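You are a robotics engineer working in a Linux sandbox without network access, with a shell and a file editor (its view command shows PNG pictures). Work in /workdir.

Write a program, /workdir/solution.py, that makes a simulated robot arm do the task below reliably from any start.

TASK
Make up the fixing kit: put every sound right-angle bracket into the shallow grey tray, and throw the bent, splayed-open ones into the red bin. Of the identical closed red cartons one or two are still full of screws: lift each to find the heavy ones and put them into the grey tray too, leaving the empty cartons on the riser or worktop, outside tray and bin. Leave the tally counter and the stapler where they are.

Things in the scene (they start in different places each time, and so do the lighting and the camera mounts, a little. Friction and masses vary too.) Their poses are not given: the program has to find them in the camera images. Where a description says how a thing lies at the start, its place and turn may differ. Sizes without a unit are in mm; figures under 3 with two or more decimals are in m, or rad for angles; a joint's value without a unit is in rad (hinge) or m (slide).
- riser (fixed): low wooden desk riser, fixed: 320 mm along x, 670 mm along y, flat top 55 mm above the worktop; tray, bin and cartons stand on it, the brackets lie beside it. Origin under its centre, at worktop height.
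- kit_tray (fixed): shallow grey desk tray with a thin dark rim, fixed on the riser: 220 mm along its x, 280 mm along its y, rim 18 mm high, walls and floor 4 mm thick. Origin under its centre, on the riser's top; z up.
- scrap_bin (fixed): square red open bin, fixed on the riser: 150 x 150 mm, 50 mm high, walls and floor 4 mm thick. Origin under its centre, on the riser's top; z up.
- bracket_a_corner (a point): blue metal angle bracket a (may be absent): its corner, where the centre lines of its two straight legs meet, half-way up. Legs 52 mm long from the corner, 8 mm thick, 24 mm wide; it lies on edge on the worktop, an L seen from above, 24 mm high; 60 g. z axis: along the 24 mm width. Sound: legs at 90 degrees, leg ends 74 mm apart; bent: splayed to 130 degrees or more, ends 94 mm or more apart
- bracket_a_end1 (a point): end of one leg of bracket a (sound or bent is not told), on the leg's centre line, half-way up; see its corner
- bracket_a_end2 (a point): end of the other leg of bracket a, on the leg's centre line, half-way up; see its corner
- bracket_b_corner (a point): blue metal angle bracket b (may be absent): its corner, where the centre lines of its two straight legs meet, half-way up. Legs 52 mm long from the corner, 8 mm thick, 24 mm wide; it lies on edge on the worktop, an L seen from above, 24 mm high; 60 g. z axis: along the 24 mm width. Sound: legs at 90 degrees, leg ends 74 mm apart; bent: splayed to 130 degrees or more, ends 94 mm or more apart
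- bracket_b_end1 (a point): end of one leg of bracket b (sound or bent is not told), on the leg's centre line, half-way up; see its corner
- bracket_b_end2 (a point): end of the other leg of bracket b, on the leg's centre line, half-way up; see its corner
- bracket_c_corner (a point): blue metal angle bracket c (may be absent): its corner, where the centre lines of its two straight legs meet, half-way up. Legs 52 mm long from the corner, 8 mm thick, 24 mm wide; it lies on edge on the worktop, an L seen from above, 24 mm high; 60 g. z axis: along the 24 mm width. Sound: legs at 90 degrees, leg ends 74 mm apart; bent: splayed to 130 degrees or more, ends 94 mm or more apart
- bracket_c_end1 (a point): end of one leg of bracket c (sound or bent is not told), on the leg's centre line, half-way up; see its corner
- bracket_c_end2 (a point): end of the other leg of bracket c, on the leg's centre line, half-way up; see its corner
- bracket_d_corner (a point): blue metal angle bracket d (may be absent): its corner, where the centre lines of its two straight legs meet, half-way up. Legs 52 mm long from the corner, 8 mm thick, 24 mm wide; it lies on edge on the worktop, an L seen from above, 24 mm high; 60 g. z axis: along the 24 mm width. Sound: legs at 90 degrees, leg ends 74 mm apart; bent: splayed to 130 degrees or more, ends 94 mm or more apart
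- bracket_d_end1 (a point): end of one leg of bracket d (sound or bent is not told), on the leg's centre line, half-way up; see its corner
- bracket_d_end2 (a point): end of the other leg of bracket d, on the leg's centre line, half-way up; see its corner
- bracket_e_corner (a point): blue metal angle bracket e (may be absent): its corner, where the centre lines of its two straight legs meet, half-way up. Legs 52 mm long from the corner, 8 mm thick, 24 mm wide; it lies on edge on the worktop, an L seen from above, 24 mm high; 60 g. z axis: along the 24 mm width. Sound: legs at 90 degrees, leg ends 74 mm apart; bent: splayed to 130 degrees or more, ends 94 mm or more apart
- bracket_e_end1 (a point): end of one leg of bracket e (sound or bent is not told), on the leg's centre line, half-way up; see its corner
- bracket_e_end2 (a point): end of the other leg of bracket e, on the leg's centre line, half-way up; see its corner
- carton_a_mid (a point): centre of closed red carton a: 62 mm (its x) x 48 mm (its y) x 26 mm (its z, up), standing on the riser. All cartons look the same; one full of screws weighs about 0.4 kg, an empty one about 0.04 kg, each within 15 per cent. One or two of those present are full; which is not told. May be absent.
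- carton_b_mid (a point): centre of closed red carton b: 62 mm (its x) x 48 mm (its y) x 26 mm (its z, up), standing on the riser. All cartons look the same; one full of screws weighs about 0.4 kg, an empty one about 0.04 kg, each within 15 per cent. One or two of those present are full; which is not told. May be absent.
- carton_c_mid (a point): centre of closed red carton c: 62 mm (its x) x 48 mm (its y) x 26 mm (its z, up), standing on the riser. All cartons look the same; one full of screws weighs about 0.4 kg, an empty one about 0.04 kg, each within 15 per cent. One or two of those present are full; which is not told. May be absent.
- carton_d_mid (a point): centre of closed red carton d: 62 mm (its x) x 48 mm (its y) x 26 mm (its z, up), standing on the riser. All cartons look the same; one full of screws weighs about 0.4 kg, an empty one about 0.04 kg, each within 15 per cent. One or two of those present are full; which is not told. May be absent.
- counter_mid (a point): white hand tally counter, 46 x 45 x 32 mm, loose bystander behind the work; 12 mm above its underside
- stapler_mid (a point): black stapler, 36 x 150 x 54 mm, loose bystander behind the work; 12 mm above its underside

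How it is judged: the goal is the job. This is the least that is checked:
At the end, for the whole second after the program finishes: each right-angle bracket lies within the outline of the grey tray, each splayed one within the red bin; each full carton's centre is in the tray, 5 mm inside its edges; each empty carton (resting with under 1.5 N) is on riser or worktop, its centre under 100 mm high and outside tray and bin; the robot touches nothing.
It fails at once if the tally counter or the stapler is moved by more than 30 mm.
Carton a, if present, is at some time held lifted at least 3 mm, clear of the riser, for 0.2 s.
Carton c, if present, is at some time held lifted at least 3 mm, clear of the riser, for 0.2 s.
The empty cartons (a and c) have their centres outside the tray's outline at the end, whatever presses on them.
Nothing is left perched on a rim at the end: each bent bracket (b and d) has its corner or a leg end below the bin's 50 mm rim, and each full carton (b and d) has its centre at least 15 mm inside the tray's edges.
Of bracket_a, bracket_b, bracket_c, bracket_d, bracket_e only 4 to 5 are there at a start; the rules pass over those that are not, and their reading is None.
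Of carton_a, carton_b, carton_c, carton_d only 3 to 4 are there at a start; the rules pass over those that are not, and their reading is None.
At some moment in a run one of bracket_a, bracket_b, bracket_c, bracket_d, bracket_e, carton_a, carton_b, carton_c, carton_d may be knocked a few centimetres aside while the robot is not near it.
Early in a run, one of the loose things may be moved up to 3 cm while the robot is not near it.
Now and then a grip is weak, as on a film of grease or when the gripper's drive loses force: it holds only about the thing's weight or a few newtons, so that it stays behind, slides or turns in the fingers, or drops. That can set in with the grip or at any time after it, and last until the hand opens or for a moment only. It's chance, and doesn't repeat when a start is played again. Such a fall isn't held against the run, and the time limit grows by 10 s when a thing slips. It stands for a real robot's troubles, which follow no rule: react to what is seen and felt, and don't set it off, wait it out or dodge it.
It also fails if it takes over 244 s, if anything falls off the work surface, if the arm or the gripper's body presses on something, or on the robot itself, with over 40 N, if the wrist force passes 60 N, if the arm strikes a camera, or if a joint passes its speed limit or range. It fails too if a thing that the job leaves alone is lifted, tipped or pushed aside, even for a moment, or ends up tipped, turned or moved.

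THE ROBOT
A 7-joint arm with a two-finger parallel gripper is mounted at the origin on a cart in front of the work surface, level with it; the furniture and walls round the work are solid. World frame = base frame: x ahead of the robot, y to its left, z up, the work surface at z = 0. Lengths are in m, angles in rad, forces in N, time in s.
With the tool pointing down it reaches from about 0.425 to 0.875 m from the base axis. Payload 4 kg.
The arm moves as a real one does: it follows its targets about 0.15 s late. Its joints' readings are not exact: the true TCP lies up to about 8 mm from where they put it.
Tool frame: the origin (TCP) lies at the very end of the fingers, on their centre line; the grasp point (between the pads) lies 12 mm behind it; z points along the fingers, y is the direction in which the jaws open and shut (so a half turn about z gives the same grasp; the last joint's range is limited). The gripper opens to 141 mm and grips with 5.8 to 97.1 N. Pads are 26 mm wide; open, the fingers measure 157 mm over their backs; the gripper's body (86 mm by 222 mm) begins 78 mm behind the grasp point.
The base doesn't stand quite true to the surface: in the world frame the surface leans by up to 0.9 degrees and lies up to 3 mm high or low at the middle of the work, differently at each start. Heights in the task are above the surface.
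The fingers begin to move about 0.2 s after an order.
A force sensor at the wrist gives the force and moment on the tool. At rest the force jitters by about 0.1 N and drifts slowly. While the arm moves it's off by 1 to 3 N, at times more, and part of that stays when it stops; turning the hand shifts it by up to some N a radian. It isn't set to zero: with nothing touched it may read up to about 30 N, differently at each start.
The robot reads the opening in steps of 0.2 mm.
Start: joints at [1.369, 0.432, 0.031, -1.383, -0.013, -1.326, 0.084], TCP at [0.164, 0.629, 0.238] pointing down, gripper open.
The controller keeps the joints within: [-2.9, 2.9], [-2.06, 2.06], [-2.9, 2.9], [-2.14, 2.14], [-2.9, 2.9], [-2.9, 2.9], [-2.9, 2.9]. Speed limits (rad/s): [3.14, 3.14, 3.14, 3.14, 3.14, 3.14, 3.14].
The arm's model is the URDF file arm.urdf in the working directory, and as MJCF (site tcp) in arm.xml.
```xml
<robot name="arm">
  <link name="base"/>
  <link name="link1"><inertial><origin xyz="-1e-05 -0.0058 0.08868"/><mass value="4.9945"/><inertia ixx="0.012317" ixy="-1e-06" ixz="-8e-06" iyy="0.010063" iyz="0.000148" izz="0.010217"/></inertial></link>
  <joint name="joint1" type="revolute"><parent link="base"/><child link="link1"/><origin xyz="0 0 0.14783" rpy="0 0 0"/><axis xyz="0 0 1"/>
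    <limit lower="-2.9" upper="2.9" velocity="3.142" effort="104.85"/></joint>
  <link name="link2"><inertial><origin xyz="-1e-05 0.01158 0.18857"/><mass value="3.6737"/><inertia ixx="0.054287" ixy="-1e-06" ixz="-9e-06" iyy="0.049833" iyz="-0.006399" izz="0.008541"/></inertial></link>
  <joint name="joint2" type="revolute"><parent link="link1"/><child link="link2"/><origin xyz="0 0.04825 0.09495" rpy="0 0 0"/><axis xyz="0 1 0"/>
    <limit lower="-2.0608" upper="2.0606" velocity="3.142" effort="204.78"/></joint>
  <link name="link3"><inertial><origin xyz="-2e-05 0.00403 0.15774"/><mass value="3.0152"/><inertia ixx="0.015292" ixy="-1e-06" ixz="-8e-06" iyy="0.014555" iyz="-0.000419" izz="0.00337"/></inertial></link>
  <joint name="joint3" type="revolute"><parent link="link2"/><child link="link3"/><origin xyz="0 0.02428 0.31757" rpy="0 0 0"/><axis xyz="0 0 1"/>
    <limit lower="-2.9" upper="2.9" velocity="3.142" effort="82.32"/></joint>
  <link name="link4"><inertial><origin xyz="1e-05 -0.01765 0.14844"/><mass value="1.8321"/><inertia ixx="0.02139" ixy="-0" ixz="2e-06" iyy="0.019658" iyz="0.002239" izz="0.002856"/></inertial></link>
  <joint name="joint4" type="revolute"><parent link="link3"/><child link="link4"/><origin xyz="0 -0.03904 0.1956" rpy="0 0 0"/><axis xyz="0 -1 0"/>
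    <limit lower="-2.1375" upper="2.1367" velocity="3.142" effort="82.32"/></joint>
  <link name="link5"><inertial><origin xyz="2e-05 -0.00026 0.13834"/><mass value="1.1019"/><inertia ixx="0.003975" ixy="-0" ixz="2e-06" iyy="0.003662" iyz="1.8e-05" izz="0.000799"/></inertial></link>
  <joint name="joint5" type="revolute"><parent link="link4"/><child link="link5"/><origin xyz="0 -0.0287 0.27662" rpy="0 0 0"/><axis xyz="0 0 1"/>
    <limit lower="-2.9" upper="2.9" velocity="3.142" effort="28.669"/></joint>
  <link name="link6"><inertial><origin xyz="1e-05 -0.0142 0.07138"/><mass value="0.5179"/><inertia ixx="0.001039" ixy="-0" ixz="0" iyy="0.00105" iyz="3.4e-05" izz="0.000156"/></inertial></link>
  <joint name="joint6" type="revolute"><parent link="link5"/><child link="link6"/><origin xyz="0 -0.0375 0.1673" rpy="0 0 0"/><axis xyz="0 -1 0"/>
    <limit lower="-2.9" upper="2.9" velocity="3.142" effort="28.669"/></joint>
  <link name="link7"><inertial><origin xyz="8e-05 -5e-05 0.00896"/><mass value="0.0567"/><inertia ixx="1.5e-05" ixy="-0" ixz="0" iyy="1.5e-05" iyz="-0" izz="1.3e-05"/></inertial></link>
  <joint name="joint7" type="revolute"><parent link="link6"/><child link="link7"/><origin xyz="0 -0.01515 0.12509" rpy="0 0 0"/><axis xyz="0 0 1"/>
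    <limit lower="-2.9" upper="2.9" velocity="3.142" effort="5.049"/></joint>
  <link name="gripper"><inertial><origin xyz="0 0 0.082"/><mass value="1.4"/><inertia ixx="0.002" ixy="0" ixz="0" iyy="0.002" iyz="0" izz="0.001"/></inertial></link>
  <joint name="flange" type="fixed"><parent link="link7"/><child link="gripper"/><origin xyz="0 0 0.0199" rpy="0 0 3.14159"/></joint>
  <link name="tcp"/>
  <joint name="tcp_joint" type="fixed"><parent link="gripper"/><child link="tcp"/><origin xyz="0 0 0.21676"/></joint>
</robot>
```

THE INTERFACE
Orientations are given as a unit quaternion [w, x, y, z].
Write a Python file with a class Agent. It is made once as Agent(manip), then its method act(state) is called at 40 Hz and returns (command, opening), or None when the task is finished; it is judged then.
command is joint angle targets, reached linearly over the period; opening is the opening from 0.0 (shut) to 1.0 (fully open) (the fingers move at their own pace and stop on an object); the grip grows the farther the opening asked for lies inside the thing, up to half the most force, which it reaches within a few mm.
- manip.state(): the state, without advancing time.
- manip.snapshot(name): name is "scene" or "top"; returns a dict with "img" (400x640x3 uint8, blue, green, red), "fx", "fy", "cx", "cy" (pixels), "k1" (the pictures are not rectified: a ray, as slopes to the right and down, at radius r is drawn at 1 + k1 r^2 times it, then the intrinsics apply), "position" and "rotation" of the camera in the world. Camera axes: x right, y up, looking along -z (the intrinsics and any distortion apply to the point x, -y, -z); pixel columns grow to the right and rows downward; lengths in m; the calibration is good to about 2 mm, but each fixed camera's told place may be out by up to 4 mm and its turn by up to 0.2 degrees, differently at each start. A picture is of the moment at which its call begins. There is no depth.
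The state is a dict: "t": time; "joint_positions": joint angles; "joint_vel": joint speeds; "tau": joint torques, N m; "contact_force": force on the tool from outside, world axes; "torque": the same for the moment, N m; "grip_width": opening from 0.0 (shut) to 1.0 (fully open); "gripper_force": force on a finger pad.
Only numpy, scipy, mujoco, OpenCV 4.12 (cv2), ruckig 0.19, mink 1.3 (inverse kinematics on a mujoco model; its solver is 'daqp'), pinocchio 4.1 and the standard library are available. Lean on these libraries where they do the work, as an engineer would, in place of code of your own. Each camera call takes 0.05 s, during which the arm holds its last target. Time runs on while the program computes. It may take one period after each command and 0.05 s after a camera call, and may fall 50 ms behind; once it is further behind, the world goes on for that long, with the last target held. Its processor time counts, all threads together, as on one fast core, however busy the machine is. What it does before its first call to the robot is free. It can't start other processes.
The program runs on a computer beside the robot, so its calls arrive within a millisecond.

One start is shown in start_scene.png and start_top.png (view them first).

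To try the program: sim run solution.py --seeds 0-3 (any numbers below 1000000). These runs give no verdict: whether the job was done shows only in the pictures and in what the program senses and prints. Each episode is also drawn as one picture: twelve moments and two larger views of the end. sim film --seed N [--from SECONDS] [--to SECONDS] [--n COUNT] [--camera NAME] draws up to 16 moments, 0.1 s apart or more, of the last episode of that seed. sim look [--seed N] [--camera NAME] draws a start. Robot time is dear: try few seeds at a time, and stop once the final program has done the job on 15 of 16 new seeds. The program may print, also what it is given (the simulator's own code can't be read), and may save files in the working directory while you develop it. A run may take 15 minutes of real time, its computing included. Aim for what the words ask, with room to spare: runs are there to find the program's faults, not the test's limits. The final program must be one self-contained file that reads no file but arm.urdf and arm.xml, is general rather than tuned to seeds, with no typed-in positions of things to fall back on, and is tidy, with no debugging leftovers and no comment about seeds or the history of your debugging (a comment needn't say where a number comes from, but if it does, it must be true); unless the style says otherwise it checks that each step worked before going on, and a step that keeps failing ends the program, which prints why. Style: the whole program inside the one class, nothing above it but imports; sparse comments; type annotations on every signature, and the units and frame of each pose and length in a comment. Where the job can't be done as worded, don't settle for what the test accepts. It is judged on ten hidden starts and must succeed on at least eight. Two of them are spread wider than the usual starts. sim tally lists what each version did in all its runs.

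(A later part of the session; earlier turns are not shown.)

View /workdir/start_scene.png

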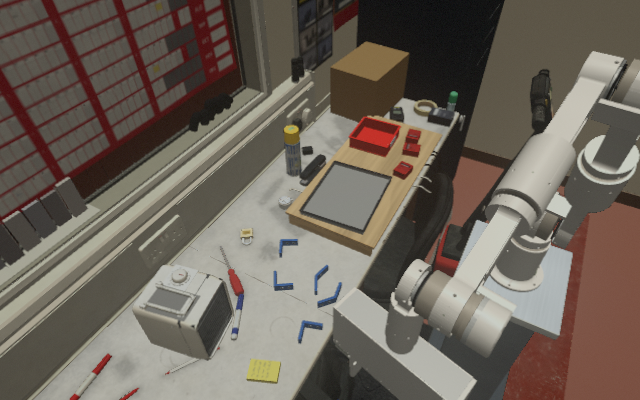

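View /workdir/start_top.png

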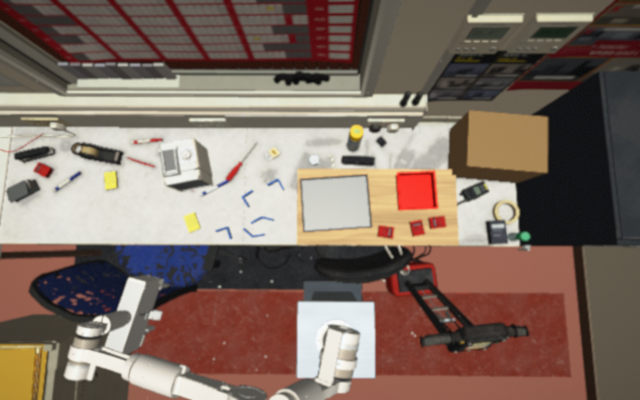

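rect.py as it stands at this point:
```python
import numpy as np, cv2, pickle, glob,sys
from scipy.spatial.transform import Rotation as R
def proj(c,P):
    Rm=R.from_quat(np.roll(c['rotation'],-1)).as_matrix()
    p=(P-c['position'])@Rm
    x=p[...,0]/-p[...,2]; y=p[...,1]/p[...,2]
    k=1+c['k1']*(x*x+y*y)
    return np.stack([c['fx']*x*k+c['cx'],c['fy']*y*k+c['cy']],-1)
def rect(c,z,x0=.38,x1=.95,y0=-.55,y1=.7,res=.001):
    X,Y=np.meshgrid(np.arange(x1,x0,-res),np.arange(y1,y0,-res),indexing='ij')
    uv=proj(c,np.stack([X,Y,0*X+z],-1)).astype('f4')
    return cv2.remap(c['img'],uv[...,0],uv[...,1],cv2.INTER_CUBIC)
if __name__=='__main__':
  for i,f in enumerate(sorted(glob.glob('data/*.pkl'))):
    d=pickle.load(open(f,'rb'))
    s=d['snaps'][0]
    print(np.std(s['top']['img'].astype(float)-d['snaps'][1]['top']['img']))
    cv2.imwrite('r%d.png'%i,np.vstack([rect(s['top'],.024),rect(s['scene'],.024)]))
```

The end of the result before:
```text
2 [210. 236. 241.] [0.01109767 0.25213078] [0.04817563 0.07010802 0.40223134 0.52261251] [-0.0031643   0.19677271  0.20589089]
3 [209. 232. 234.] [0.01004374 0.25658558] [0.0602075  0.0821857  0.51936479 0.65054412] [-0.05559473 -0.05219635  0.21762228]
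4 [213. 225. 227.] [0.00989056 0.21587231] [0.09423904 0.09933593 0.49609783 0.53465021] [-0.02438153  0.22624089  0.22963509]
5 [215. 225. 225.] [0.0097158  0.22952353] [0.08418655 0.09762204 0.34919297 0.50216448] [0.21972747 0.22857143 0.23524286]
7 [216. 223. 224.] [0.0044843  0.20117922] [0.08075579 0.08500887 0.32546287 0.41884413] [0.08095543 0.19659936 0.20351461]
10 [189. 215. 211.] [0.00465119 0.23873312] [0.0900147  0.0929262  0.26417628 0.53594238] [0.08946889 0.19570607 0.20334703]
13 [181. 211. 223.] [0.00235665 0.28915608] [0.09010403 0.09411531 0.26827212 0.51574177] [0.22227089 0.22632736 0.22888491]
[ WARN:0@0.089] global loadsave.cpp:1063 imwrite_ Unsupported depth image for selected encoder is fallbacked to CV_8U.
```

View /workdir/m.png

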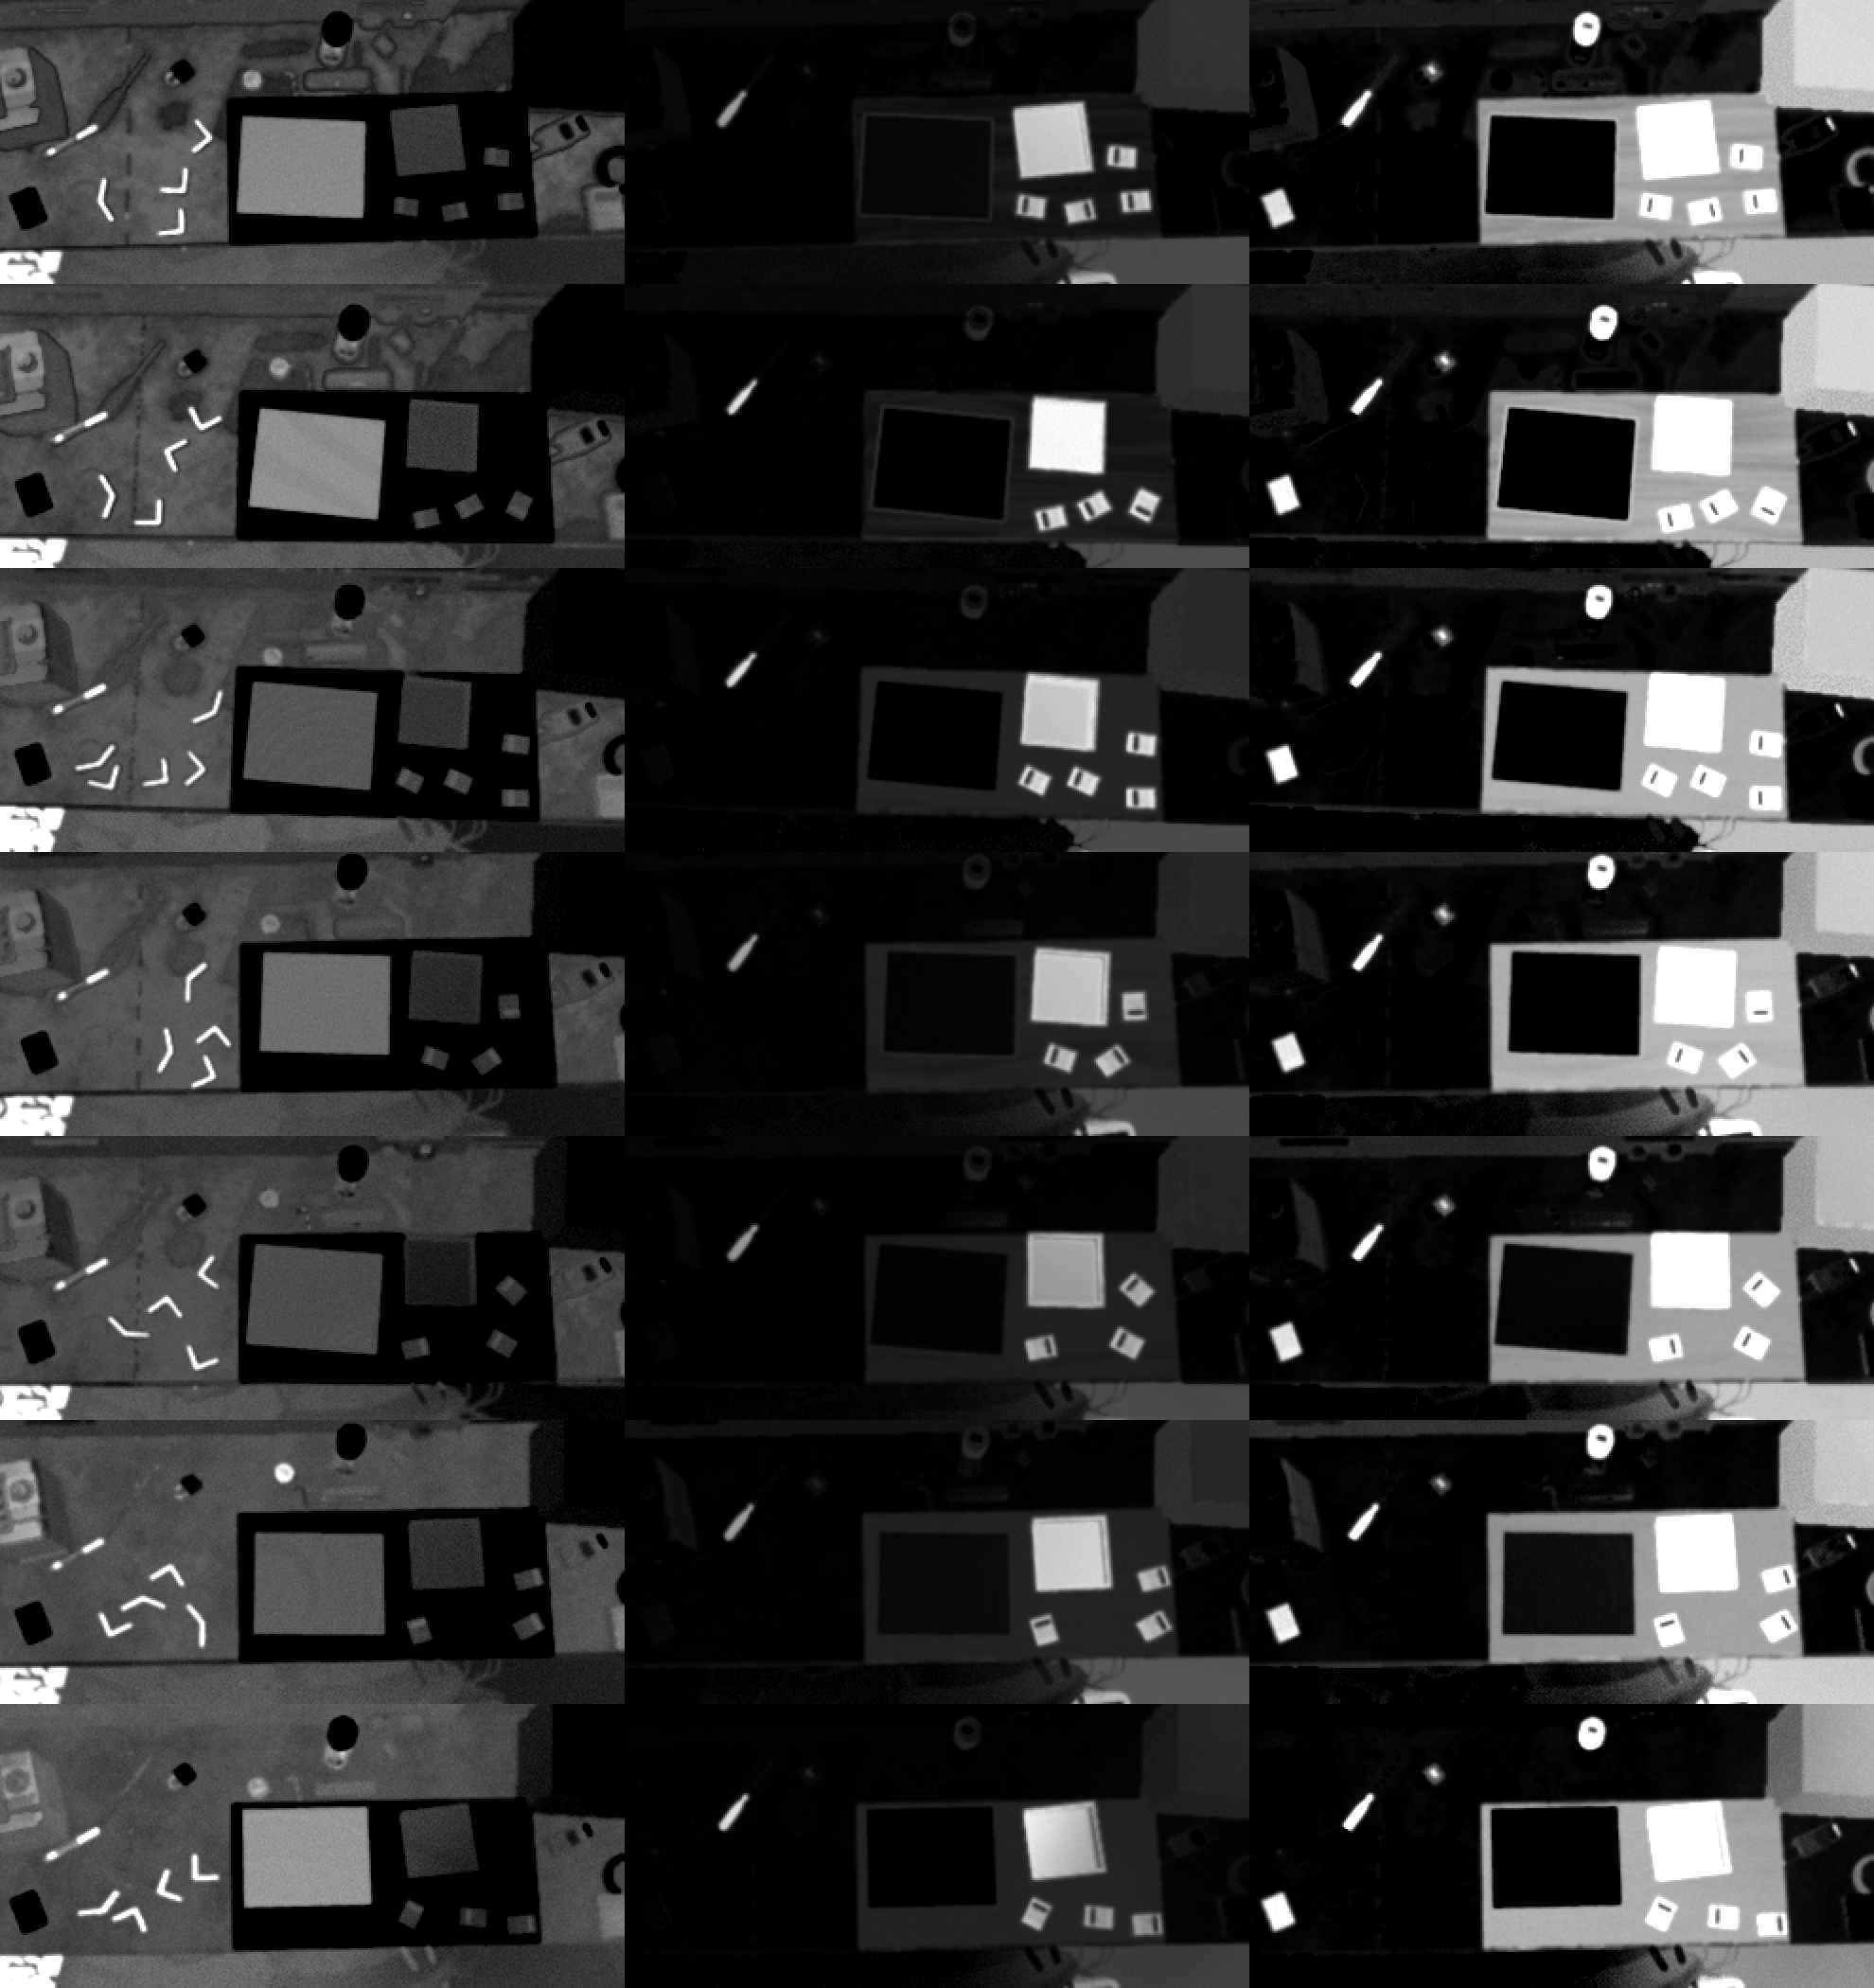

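```bash
cd /workdir; cat > exp1.py <<'E'
import numpy as np, mujoco, mink, ruckig, pickle, cv2
class Agent:
    def __init__(s, m):
        s.m=m; s.model=mujoco.MjModel.from_xml_path('arm.xml'); s.cfg=mink.Configuration(s.model); s.meas=mink.Configuration(s.model)
        s.task=mink.FrameTask('tcp','site',1.,.5); s.post=mink.PostureTask(s.model,cost=np.array([0,0,.02,0,0,0,0])+1e-4)
        s.g=s.run(); s.log=[]; s.op=1.; s.tag=''; s.snaps=[]
    def fk(s,q):
        s.meas.update(q); T=s.meas.get_transform_frame_to_world('tcp','site'); R=T.rotation().as_matrix()
        return np.r_[T.translation(),np.arctan2(R[1,1],R[0,1])]
    def act(s,st):
        s.st=st
        try: next(s.g)
        except StopIteration:
            pickle.dump((s.log,s.snaps),open('exp1.pkl','wb')); return None
        s.log.append((s.tag,st,s.pose.copy(),s.fk(st['joint_positions']),s.op))
        return s.cfg.q,s.op
    def aim(s,p):
        s.pose=p; c,n=np.cos(p[3]),np.sin(p[3])
        s.task.set_target(mink.SE3.from_rotation_and_translation(mink.SO3.from_matrix(np.array([[-n,c,0],[c,n,0],[0,0,-1.]])),p[:3]))
        for i in range(2): s.cfg.integrate_inplace(mink.solve_ik(s.cfg,[s.task,s.post],1.,'daqp',1e-6),1.)
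    def move(s,p,v,a=1.,guard=None):
        p0=s.pose.copy(); p=np.array(p,float); L=max(np.linalg.norm((p-p0)[:3]),abs(p[3]-p0[3])*.25,1e-5)
        i=ruckig.InputParameter(1); i.target_position=[L]; i.max_velocity=[v]; i.max_acceleration=[a]; i.max_jerk=[a*8]
        tr=ruckig.Trajectory(1); ruckig.Ruckig(1).calculate(i,tr); f0=s.st['contact_force'][2]
        for t in np.arange(.025,tr.duration+.025,.025):
            if guard and s.st['contact_force'][2]-f0>guard:
                q=s.pose.copy(); q[2]=s.fk(s.st['joint_positions'])[2]+.002; s.aim(q); yield; return
            s.aim(p0+(p-p0)*tr.at_time(min(t,tr.duration))[0][0]/L); yield
    def wait(s,t):
        for i in range(int(t*40)): yield
    def dz(s,d,v,**k): yield from s.move(s.pose+[0,0,d,0],v,**k)
    def run(s):
        q=s.st['joint_positions']; s.cfg.update(q); s.post.set_target(np.zeros(7)); s.pose=s.fk(q); print(s.pose)
        s.snaps.append(s.m.snapshot('top'))
        y=s.pose[3]
        yield from s.move([.5,.3,.24,y],.5)
        s.op=.3
        yield from s.move([.56,.02,.1,y],.4); yield from s.wait(.6); s.snaps.append(s.m.snapshot('scene'))
        s.tag='touch8'; yield from s.dz(-.06,.008,guard=4); yield from s.wait(.6); z=s.pose[2]
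        yield from s.dz(.015,.1); yield from s.wait(.6)
        s.tag='touch16'; yield from s.dz(-.03,.016,guard=4); yield from s.wait(.6)
        yield from s.dz(.1,.2)
        for (x,yy,an) in [(.462,-.215,-.27),(.466,-.385,-.3),(.565,-.43,.36)]:
            an+=np.round((y-1.3-.6-an)/np.pi)*np.pi
            s.tag='go'; s.op=.56
            yield from s.move([x,yy,z+.1,an],.3); yield from s.dz(-.065,.15); yield from s.wait(.6)
            s.tag='down'; yield from s.dz(-.055,.012,guard=4); yield from s.dz(.002,.05); yield from s.wait(.7)
            s.tag='close'; s.op=0.; yield from s.wait(1.5)
            s.tag='lift'; yield from s.dz(.045,.08); yield from s.wait(1.2); s.snaps.append(s.m.snapshot('scene'))
            s.tag='lower'; yield from s.dz(-.042,.08); yield from s.wait(1.)
            s.tag='set'; yield from s.dz(-.003,.02); yield from s.wait(.7)
            s.tag='open'; s.op=.56; yield from s.wait(1.)
            s.tag='lift0'; yield from s.dz(.045,.08); yield from s.wait(1.)
            s.tag='up'; yield from s.dz(.055,.2)
        s.tag='home'
        yield from s.move([.5,.1,.24,y-.7],.5); yield from s.move([.164,.629,.24,y],.6); yield from s.wait(.4)
        s.snaps.append(s.m.snapshot('top'))
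E
python3 - <<'E'
from rect import *
d=pickle.load(open(sorted(glob.glob('data/*'))[0],'rb')); c=d['snaps'][0]['top']
im=rect(c,.068).astype(float); m=((im[...,2]-im[...,1])>80).astype('u1')
for k in cv2.findContours(m,cv2.RETR_EXTERNAL,1)[0]:
    (u,v),sz,a=cv2.minAreaRect(k); print(.95-v*.001,.7-u*.001,sz,a)
E
```

```text
0.45545690917968745 -0.21818768310546877 (62.19023895263672, 46.96825408935547) 16.113418579101562
0.46075085449218744 -0.3917972412109376 (63.114994049072266, 47.485382080078125) 17.354022979736328
0.5624328002929687 -0.4357828369140626 (46.17214584350586, 64.07238006591797) 72.80146026611328
0.6007859802246094 -0.27641650390625006 (166.11058044433594, 163.4901123046875) 1.2060487270355225
0.6895220031738281 0.4357539672851562 (21.946203231811523, 91.57954406738281) 34.69515609741211
```

```bash
cd /workdir; sed -i 's/\[(.462,-.215,-.27),(.466,-.385,-.3),(.565,-.43,.36)\]/[(.4555,-.218,-.28),(.461,-.392,-.3),(.5624,-.436,.3)]/; s/an+=np.round((y-1.3-.6-an)\/np.pi)\*np.pi/an+=np.round((y-1.3-an)\/np.pi)*np.pi/' exp1.py; sim run exp1.py --seeds 0; python3 -c "import matplotlib; print(matplotlib.__version__)"; ls pics
```

```text
seed 0: ran (68.48 s)
  peaks (forces smoothed over 0.04 s; joint_speed as a share of its limit): {'wrist_N': 8.54, 'joint_speed': 0.4}
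  printed:
    [ 0.16239877  0.62814699  0.23621548 -0.25453593]
seed 0 drawn, picture: /workdir/pics/film_4_0.png
1 run
film_4_0.png
look_1.png
look_10.png
look_11.png
look_12.png
look_13.png
look_14.png
look_2.png
look_3.png
look_4.png
look_5.png
look_6.png
look_7.png
look_8.png
look_9.png
Traceback (most recent call last):
  File "<string>", line 1, in <module>
    import matplotlib; print(matplotlib.__version__)
    ^^^^^^^^^^^^^^^^^
ModuleNotFoundError: No module named 'matplotlib'
```

```bash
cd /workdir; python3 - <<'E'
import pickle,numpy as np,cv2
log,sn=pickle.load(open('exp1.pkl','rb'))
np.set_printoptions(precision=2,suppress=True,linewidth=200)
f0=log[0][1]['contact_force']
import itertools
for tag,g in itertools.groupby(log,key=lambda l:l[0]):
    g=list(g); F=np.array([l[1]['contact_force']-f0 for l in g]); 
    print('%-8s t=%.1f endF'%(tag,g[-1][1]['t']),F[-10:].mean(0),'sd',F[-10:,2].std().round(2),'rng',F[:,2].min().round(1),F[:,2].max().round(1),'M',np.mean([l[1]['torque'] for l in g[-10:]],0),'w %.1f gf %.1f'%(g[-1][1]['grip_width']*141,g[-1][1]['gripper_force']),'err',(g[-1][3]-g[-1][2])[:3]*1000,'z %.1f'%(g[-1][3][2]*1000))
for tag,g in itertools.groupby(log,key=lambda l:l[0]):
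    g=list(g)
    if tag.startswith('touch'):
        F=np.array([l[1]['contact_force'][2]-f0[2] for l in g]); k=F.argmax()
        print(F[:k:6])
        for l in g[k-18:k+14]: print(tag,'%.3f %.2f %.2f %.2f'%(l[1]['t'],l[2][2]*1000,l[3][2]*1000,l[1]['contact_force'][2]-f0[2]))
c=[l for l in log if l[0]=='close'][:60]
print([(round(l[1]['grip_width']*141,1),round(l[1]['gripper_force'],1)) for l in c])
c=[l for l in log if l[0]=='open'][:40]
print([(round(l[1]['grip_width']*141,1),round(l[1]['gripper_force'],1)) for l in c])
print(np.array([l[1]['contact_force'][2]-f0[2] for l in log if l[0]=='lift'][::2]))
cv2.imwrite('m.png',np.vstack([np.hstack([cv2.resize(s['img'][30:230,280:520],None,fx=3.5,fy=3.5,interpolation=cv2.INTER_CUBIC) for s in sn[i:i+2]]) for i in (1,3)]))
E
```

View /workdir/pics/film_4_0.png

View /workdir/m.png

```text
         t=3.5 endF [-0.03  0.02 -0.05] sd 0.16 rng -2.7 1.6 M [ 0.42 -0.48 -0.17] w 42.3 gf 0.0 err [-0.08  2.    0.05] z 100.0
touch8   t=10.4 endF [-0.07  0.07  0.01] sd 0.11 rng -1.7 8.1 M [ 0.42 -0.48 -0.17] w 42.3 gf 0.0 err [-0.06 -0.06 -0.12] z 76.8
touch16  t=13.2 endF [ 0.34 -0.41  0.66] sd 0.56 rng -1.8 8.8 M [ 0.42 -0.49 -0.17] w 42.3 gf 0.0 err [  0.38  -0.05 -10.87] z 151.1
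go       t=15.8 endF [ 0.16 -0.08  0.04] sd 0.16 rng -1.3 2.9 M [ 0.41 -0.48 -0.17] w 79.0 gf 0.0 err [0.09 0.04 0.11] z 97.0
down     t=20.5 endF [ 0.05  0.05 -0.  ] sd 0.1 rng -0.6 9.9 M [ 0.41 -0.48 -0.17] w 79.0 gf 0.0 err [-0.62 -0.05 -0.16] z 58.1
close    t=22.0 endF [ 0.24  0.36 -0.19] sd 0.14 rng -1.5 3.1 M [ 0.46 -0.53 -0.16] w 47.9 gf 48.4 err [ 1.74 -0.76  0.19] z 58.5
lift     t=23.9 endF [ 0.04  0.2  -3.6 ] sd 0.2 rng -4.9 0.0 M [ 0.45 -0.48 -0.17] w 47.9 gf 48.3 err [ 0.04  0.12 -0.  ] z 103.3
lower    t=25.7 endF [ 0.02  0.09 -3.58] sd 0.1 rng -4.8 -1.1 M [ 0.45 -0.48 -0.17] w 47.9 gf 48.3 err [0.06 0.14 0.  ] z 61.3
set      t=26.7 endF [-1.83  1.57  2.57] sd 0.36 rng -3.7 3.1 M [ 0.73 -0.14 -0.17] w 47.9 gf 48.3 err [-0.02  0.19  0.27] z 58.6
open     t=27.7 endF [0.12 0.24 0.09] sd 0.09 rng -0.4 6.4 M [ 0.43 -0.48 -0.17] w 79.0 gf 0.0 err [ 0.8  -0.45 -0.25] z 58.0
lift0    t=29.5 endF [ 0.13  0.24 -0.02] sd 0.13 rng -1.4 0.9 M [ 0.42 -0.48 -0.17] w 79.0 gf 0.0 err [-0.07 -0.15 -0.  ] z 103.3
up       t=30.1 endF [ 0.34  0.48 -0.25] sd 1.26 rng -1.9 2.0 M [ 0.42 -0.48 -0.17] w 79.0 gf 0.0 err [ 0.77 -0.49 -6.44] z 151.9
go       t=32.5 endF [0.09 0.2  0.11] sd 0.11 rng -1.2 2.5 M [ 0.42 -0.48 -0.17] w 79.0 gf 0.0 err [0.17 0.1  0.12] z 97.0
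down     t=37.3 endF [ 0.16 -0.11  0.16] sd 0.09 rng -0.2 7.0 M [ 0.41 -0.49 -0.17] w 79.0 gf 0.0 err [-0.78  0.25 -0.23] z 56.5
close    t=38.8 endF [-0.45 -0.97 -0.38] sd 0.1 rng -1.2 0.5 M [ 0.17 -0.32 -0.16] w 14.7 gf 34.7 err [ 0.28 -0.47  0.04] z 56.8
lift     t=40.8 endF [0.23 0.28 0.06] sd 0.13 rng -3.3 0.8 M [ 0.42 -0.48 -0.17] w 0.5 gf 0.0 err [0.11 0.12 0.14] z 101.9
lower    t=42.5 endF [0.13 0.07 0.14] sd 0.12 rng -1.0 2.2 M [ 0.42 -0.48 -0.17] w 0.5 gf 0.0 err [-0.19 -0.19  0.01] z 59.7
set      t=43.5 endF [ 0.01 -0.16  0.5 ] sd 0.13 rng 0.0 0.7 M [ 0.37 -0.46 -0.17] w 0.5 gf 0.1 err [-0.04 -0.08  0.05] z 56.8
open     t=44.5 endF [0.07 0.15 0.16] sd 0.11 rng -0.0 0.7 M [ 0.42 -0.48 -0.17] w 79.0 gf 0.0 err [-0.07  0.02 -0.02] z 56.7
lift0    t=46.3 endF [-0.02  0.12  0.02] sd 0.09 rng -1.8 0.9 M [ 0.42 -0.48 -0.17] w 79.0 gf 0.0 err [-0.02 -0.01 -0.  ] z 101.7
up       t=46.9 endF [-0.61  0.81  0.41] sd 0.84 rng -1.6 1.5 M [ 0.42 -0.48 -0.17] w 79.0 gf 0.0 err [ 0.73 -0.58 -6.16] z 150.6
go       t=50.8 endF [ 0.34 -3.47  0.25] sd 0.1 rng -1.3 2.6 M [ 0.4  -0.02  0.12] w 79.0 gf 0.0 err [ 0.1  -0.01  0.3 ] z 97.2
down     t=53.5 endF [ 1.14 -3.75  5.13] sd 0.16 rng -0.3 6.5 M [0.35 0.04 0.12] w 79.0 gf 2.5 err [-0.16  0.03 -4.02] z 77.7
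close    t=55.0 endF [ 0.2  -3.57  0.08] sd 0.12 rng -0.3 5.3 M [ 0.41 -0.02  0.12] w 0.5 gf 0.0 err [ 0.26  0.38 -0.  ] z 81.7
lift     t=57.0 endF [ 0.35 -3.69  0.04] sd 0.18 rng -0.7 0.9 M [ 0.4  -0.02  0.12] w 0.5 gf 0.0 err [0.05 0.02 0.16] z 126.9
lower    t=58.8 endF [ 0.26 -3.45  0.25] sd 0.07 rng -1.0 1.6 M [ 0.41 -0.02  0.12] w 0.5 gf 0.0 err [ 0.02  0.04 -0.02] z 84.7
set      t=59.8 endF [ 0.39 -3.53  0.22] sd 0.1 rng -0.0 0.7 M [ 0.4  -0.03  0.12] w 0.5 gf 0.0 err [ 0.04  0.03 -0.01] z 81.7
open     t=60.8 endF [ 0.42 -3.58  0.15] sd 0.05 rng -0.1 0.4 M [ 0.41 -0.03  0.12] w 79.0 gf 0.0 err [-0.02 -0.07  0.01] z 81.8
lift0    t=62.6 endF [ 0.4  -3.46  0.02] sd 0.09 rng -1.7 1.0 M [ 0.41 -0.02  0.12] w 79.0 gf 0.0 err [-0.06 -0.07 -0.01] z 126.7
up       t=63.2 endF [-0.22 -3.24  0.79] sd 0.86 rng -1.5 1.8 M [ 0.4  -0.03  0.12] w 79.0 gf 0.0 err [ 0.73 -0.59 -5.8 ] z 175.9
home     t=67.1 endF [0.14 0.3  0.12] sd 0.15 rng -3.1 3.0 M [ 0.41 -0.49 -0.17] w 79.0 gf 0.0 err [-0.26 -0.17  0.31] z 240.3
[-0.12 -0.19 -0.37 -0.07  0.24 -0.1  -0.05 -0.07 -0.18 -0.04 -0.28  0.18 -0.29  0.51  0.16 -0.01  0.36  0.02  0.02 -0.01  0.1   0.31  0.56  0.26  0.05  0.37  0.12  0.07  0.04  0.13  0.35  0.31  0.35
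  0.    0.16  6.75]
touch8 8.450 61.25 62.57 0.44
touch8 8.475 61.05 62.38 0.41
touch8 8.500 60.85 62.18 0.14
touch8 8.525 60.65 62.01 0.07
touch8 8.550 60.45 61.80 0.00
touch8 8.575 60.25 61.58 -0.07
touch8 8.600 60.05 61.41 0.09
touch8 8.625 59.85 61.23 -0.09
touch8 8.650 59.65 60.99 -0.20
touch8 8.675 59.45 60.79 -0.13
touch8 8.700 59.25 60.61 0.16
touch8 8.725 59.05 60.40 0.25
touch8 8.750 58.85 60.20 0.08
touch8 8.775 58.65 60.01 0.73
touch8 8.800 58.45 60.00 2.13
touch8 8.825 58.25 59.96 3.76
touch8 8.850 61.90 59.90 6.75
touch8 8.875 61.90 59.93 6.94
touch8 8.900 61.90 59.91 8.13
touch8 8.925 61.90 59.91 7.55
touch8 8.950 61.90 59.91 7.96
touch8 8.975 61.90 59.92 7.48
touch8 9.000 61.90 59.93 7.22
touch8 9.025 61.90 59.93 7.06
touch8 9.050 61.90 59.93 6.41
touch8 9.075 61.90 59.94 6.47
touch8 9.100 61.90 59.90 6.22
touch8 9.125 61.90 59.91 6.46
touch8 9.150 61.90 59.91 6.12
touch8 9.175 61.90 59.91 6.23
touch8 9.200 61.90 59.92 6.01
touch8 9.225 61.90 59.91 5.96
[ 0.05  0.01  0.02  0.01 -0.46  0.06 -0.13 -0.24  0.36  8.44]
touch16 11.400 62.42 65.36 0.09
touch16 11.425 62.02 64.90 -0.50
touch16 11.450 61.62 64.48 -0.40
touch16 11.475 61.22 64.03 -0.71
touch16 11.500 60.82 63.62 -0.71
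touch16 11.525 60.42 63.20 -0.24
touch16 11.550 60.02 62.78 0.10
touch16 11.575 59.62 62.37 0.18
touch16 11.600 59.22 61.95 0.08
touch16 11.625 58.82 61.55 0.50
touch16 11.650 58.42 61.14 0.56
touch16 11.675 58.02 60.71 0.36
touch16 11.700 57.62 60.32 0.12
touch16 11.725 61.93 59.93 4.69
touch16 11.750 61.93 59.94 6.32
touch16 11.775 61.93 59.90 8.55
touch16 11.800 61.93 59.92 8.20
touch16 11.825 61.93 59.90 8.44
touch16 11.850 61.93 59.92 8.84
touch16 11.875 61.93 59.90 7.84
touch16 11.900 61.93 59.91 8.07
touch16 11.925 61.93 59.92 7.39
touch16 11.950 61.93 59.88 7.10
touch16 11.975 61.93 59.91 6.69
touch16 12.000 61.93 59.91 6.87
touch16 12.025 61.93 59.91 6.50
touch16 12.050 61.93 59.91 6.54
touch16 12.075 61.93 59.92 6.65
touch16 12.100 61.93 59.91 6.41
touch16 12.125 61.93 59.91 6.70
touch16 12.150 61.93 59.92 6.58
touch16 12.175 61.93 59.92 6.62
[(79.0, 0.0), (79.0, 0.0), (79.0, 0.0), (79.0, 0.0), (79.0, 0.0), (79.0, 0.0), (79.0, 0.0), (79.0, 0.0), (79.0, 0.0), (78.0, 0.0), (75.9, 0.0), (73.2, 0.0), (70.1, 0.0), (66.9, 0.0), (63.6, 0.0), (60.1, 0.0), (56.6, 0.4), (53.1, 0.3), (49.5, 0.4), (47.9, 48.4), (47.9, 48.4), (47.9, 48.3), (47.9, 48.3), (47.9, 48.4), (47.9, 48.3), (47.9, 48.4), (47.9, 48.3), (47.9, 48.4), (47.9, 48.3), (47.9, 48.3), (47.9, 48.3), (47.9, 48.3), (47.9, 48.3), (47.9, 48.3), (47.9, 48.3), (47.9, 48.4), (47.9, 48.3), (47.9, 48.3), (47.9, 48.3), (47.9, 48.3), (47.9, 48.3), (47.9, 48.3), (47.9, 48.3), (47.9, 48.3), (47.9, 48.3), (47.9, 48.4), (47.9, 48.3), (47.9, 48.3), (47.9, 48.4), (47.9, 48.3), (47.9, 48.3), (47.9, 48.3), (47.9, 48.3), (47.9, 48.3), (47.9, 48.3), (47.9, 48.3), (47.9, 48.3), (47.9, 48.3), (47.9, 48.3), (47.9, 48.4)]
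[(47.9, 48.3), (47.9, 48.3), (47.9, 48.3), (47.9, 48.3), (47.9, 48.4), (47.9, 48.4), (47.9, 48.4), (47.9, 48.4), (47.9, 48.4), (48.8, 0.2), (50.9, 0.0), (53.6, 0.0), (56.6, 0.0), (59.9, 0.0), (63.3, 0.0), (66.7, 0.0), (70.2, 0.0), (73.6, 0.0), (75.8, 0.0), (77.1, 0.0), (77.8, 0.0), (78.3, 0.0), (78.6, 0.0), (78.8, 0.0), (78.8, 0.0), (79.0, 0.0), (79.0, 0.0), (79.0, 0.0), (79.0, 0.0), (79.0, 0.0), (79.0, 0.0), (79.0, 0.0), (79.0, 0.0), (79.0, 0.0), (79.0, 0.0), (79.0, 0.0), (79.0, 0.0), (79.0, 0.0), (79.0, 0.0), (79.0, 0.0)]
[ 0.03 -0.01  0.05 -3.18 -4.92 -4.47 -3.71 -4.62 -3.91 -3.71 -3.43 -4.39 -3.22 -3.36 -2.99 -2.72 -3.23 -3.39 -3.4  -3.62 -3.68 -3.41 -3.71 -3.75 -3.64 -3.67 -3.61 -3.69 -3.57 -3.69 -3.73 -3.54 -3.63
 -3.72 -3.44 -3.76 -3.57 -3.73 -3.65 -3.71 -0.54 -0.42 -0.35 -2.77 -2.82 -3.32 -2.23 -1.4  -0.87 -0.77 -0.38  0.42  0.57  0.6   0.34  0.21  0.73  0.79  0.34  0.29 -0.07 -0.03  0.29 -0.06 -0.16  0.09
 -0.03  0.24 -0.07  0.07  0.01 -0.05  0.1  -0.03  0.16  0.21 -0.15 -0.18  0.05 -0.08  0.1  -0.08 -0.49 -0.55 -0.34  0.09  0.43  0.56  0.25 -0.43 -0.15  0.45 -0.43  0.1   0.34  0.43  0.19  0.13  0.12
  0.25 -0.02  0.11  0.21 -0.16 -0.16  0.11 -0.11  0.02 -0.13 -0.16 -0.05 -0.12  0.07 -0.07  0.13 -0.06  0.06  0.19 -0.  ]
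```

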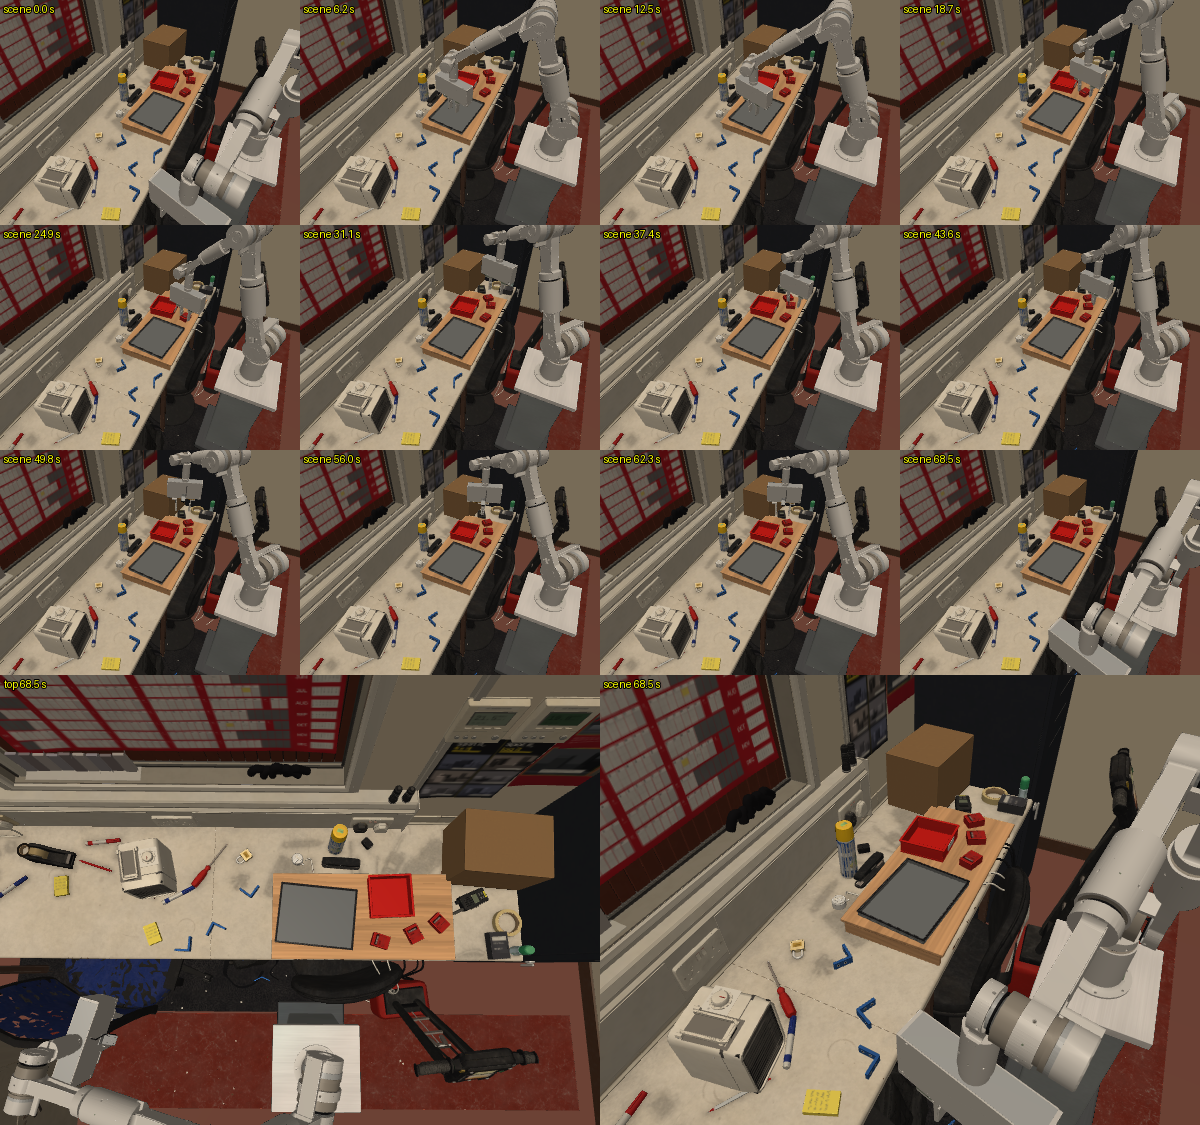

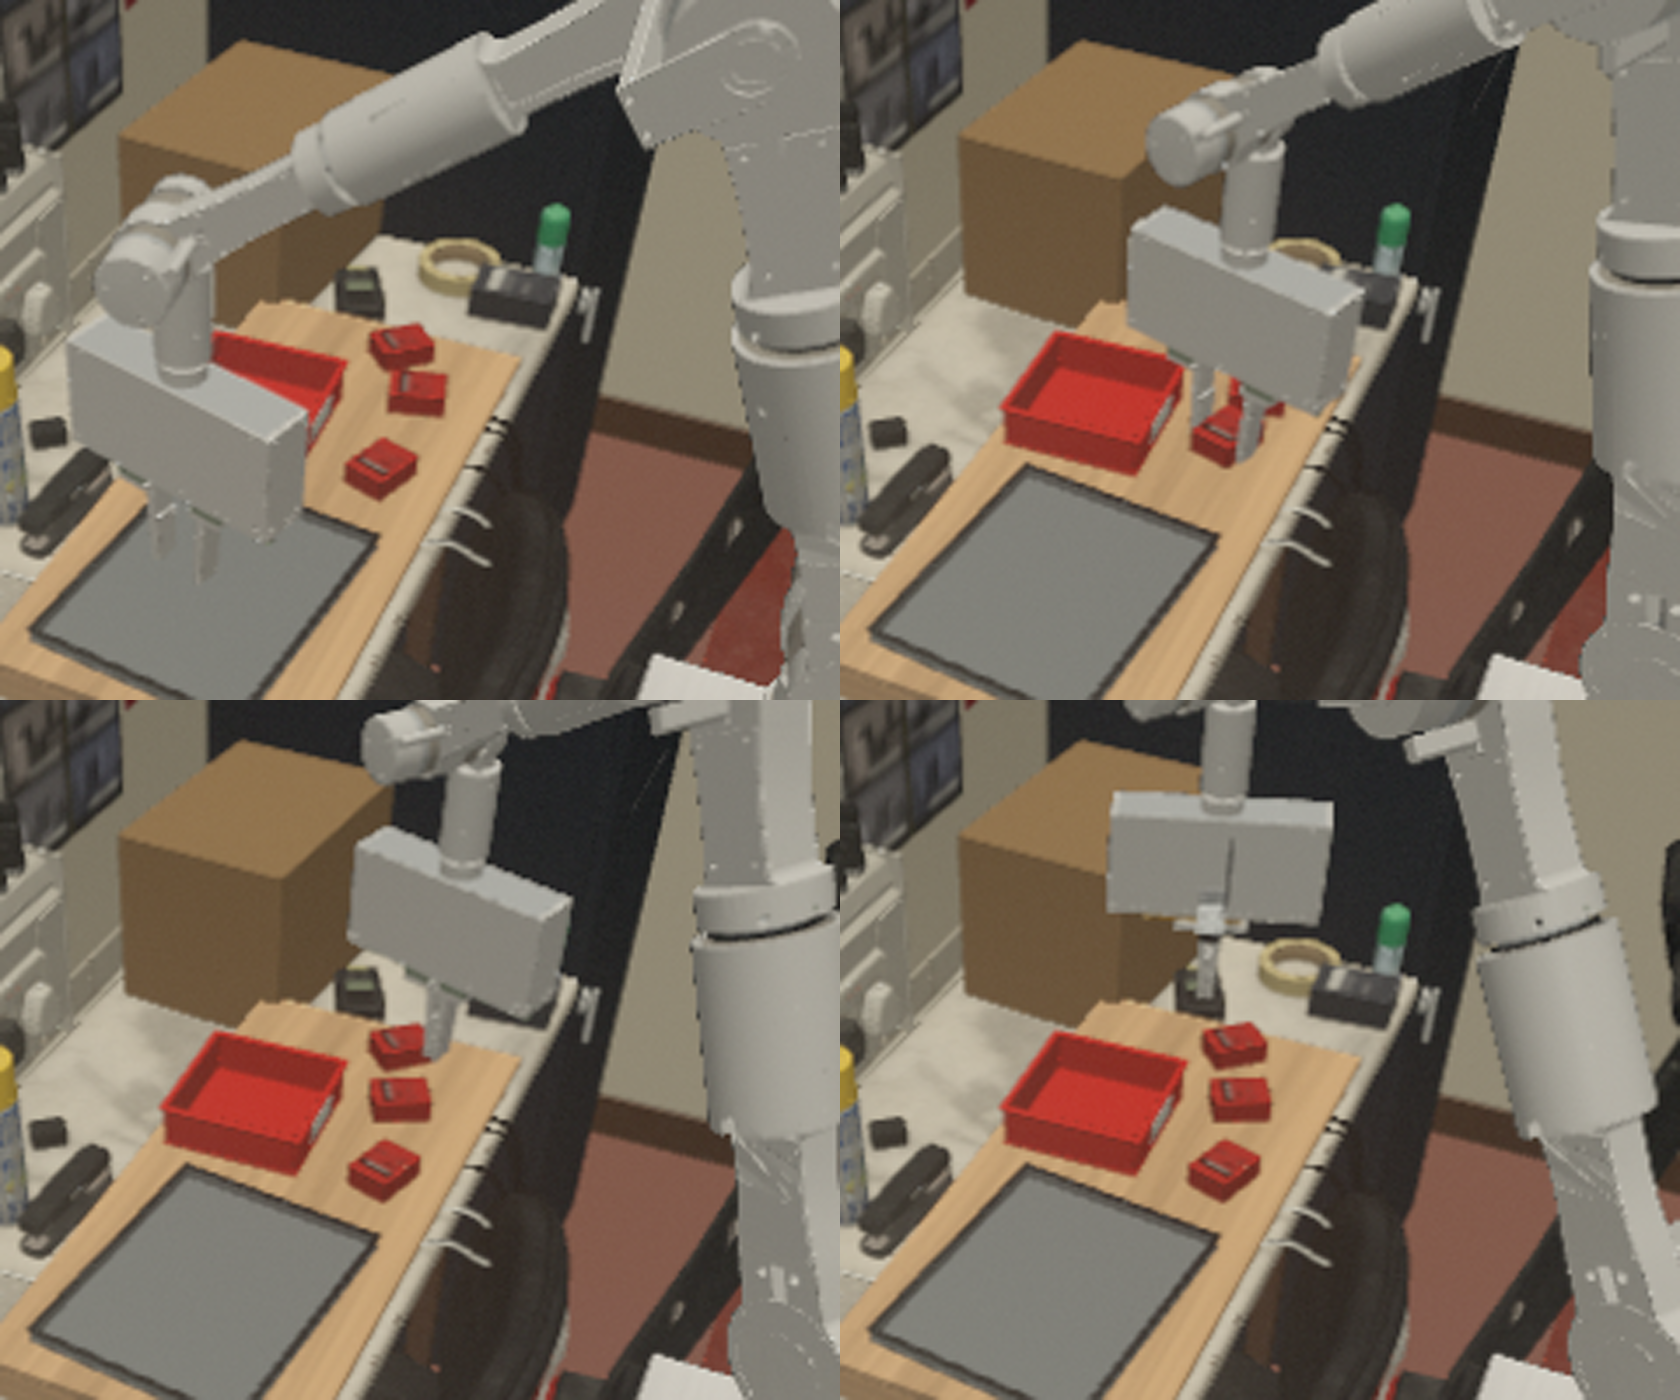

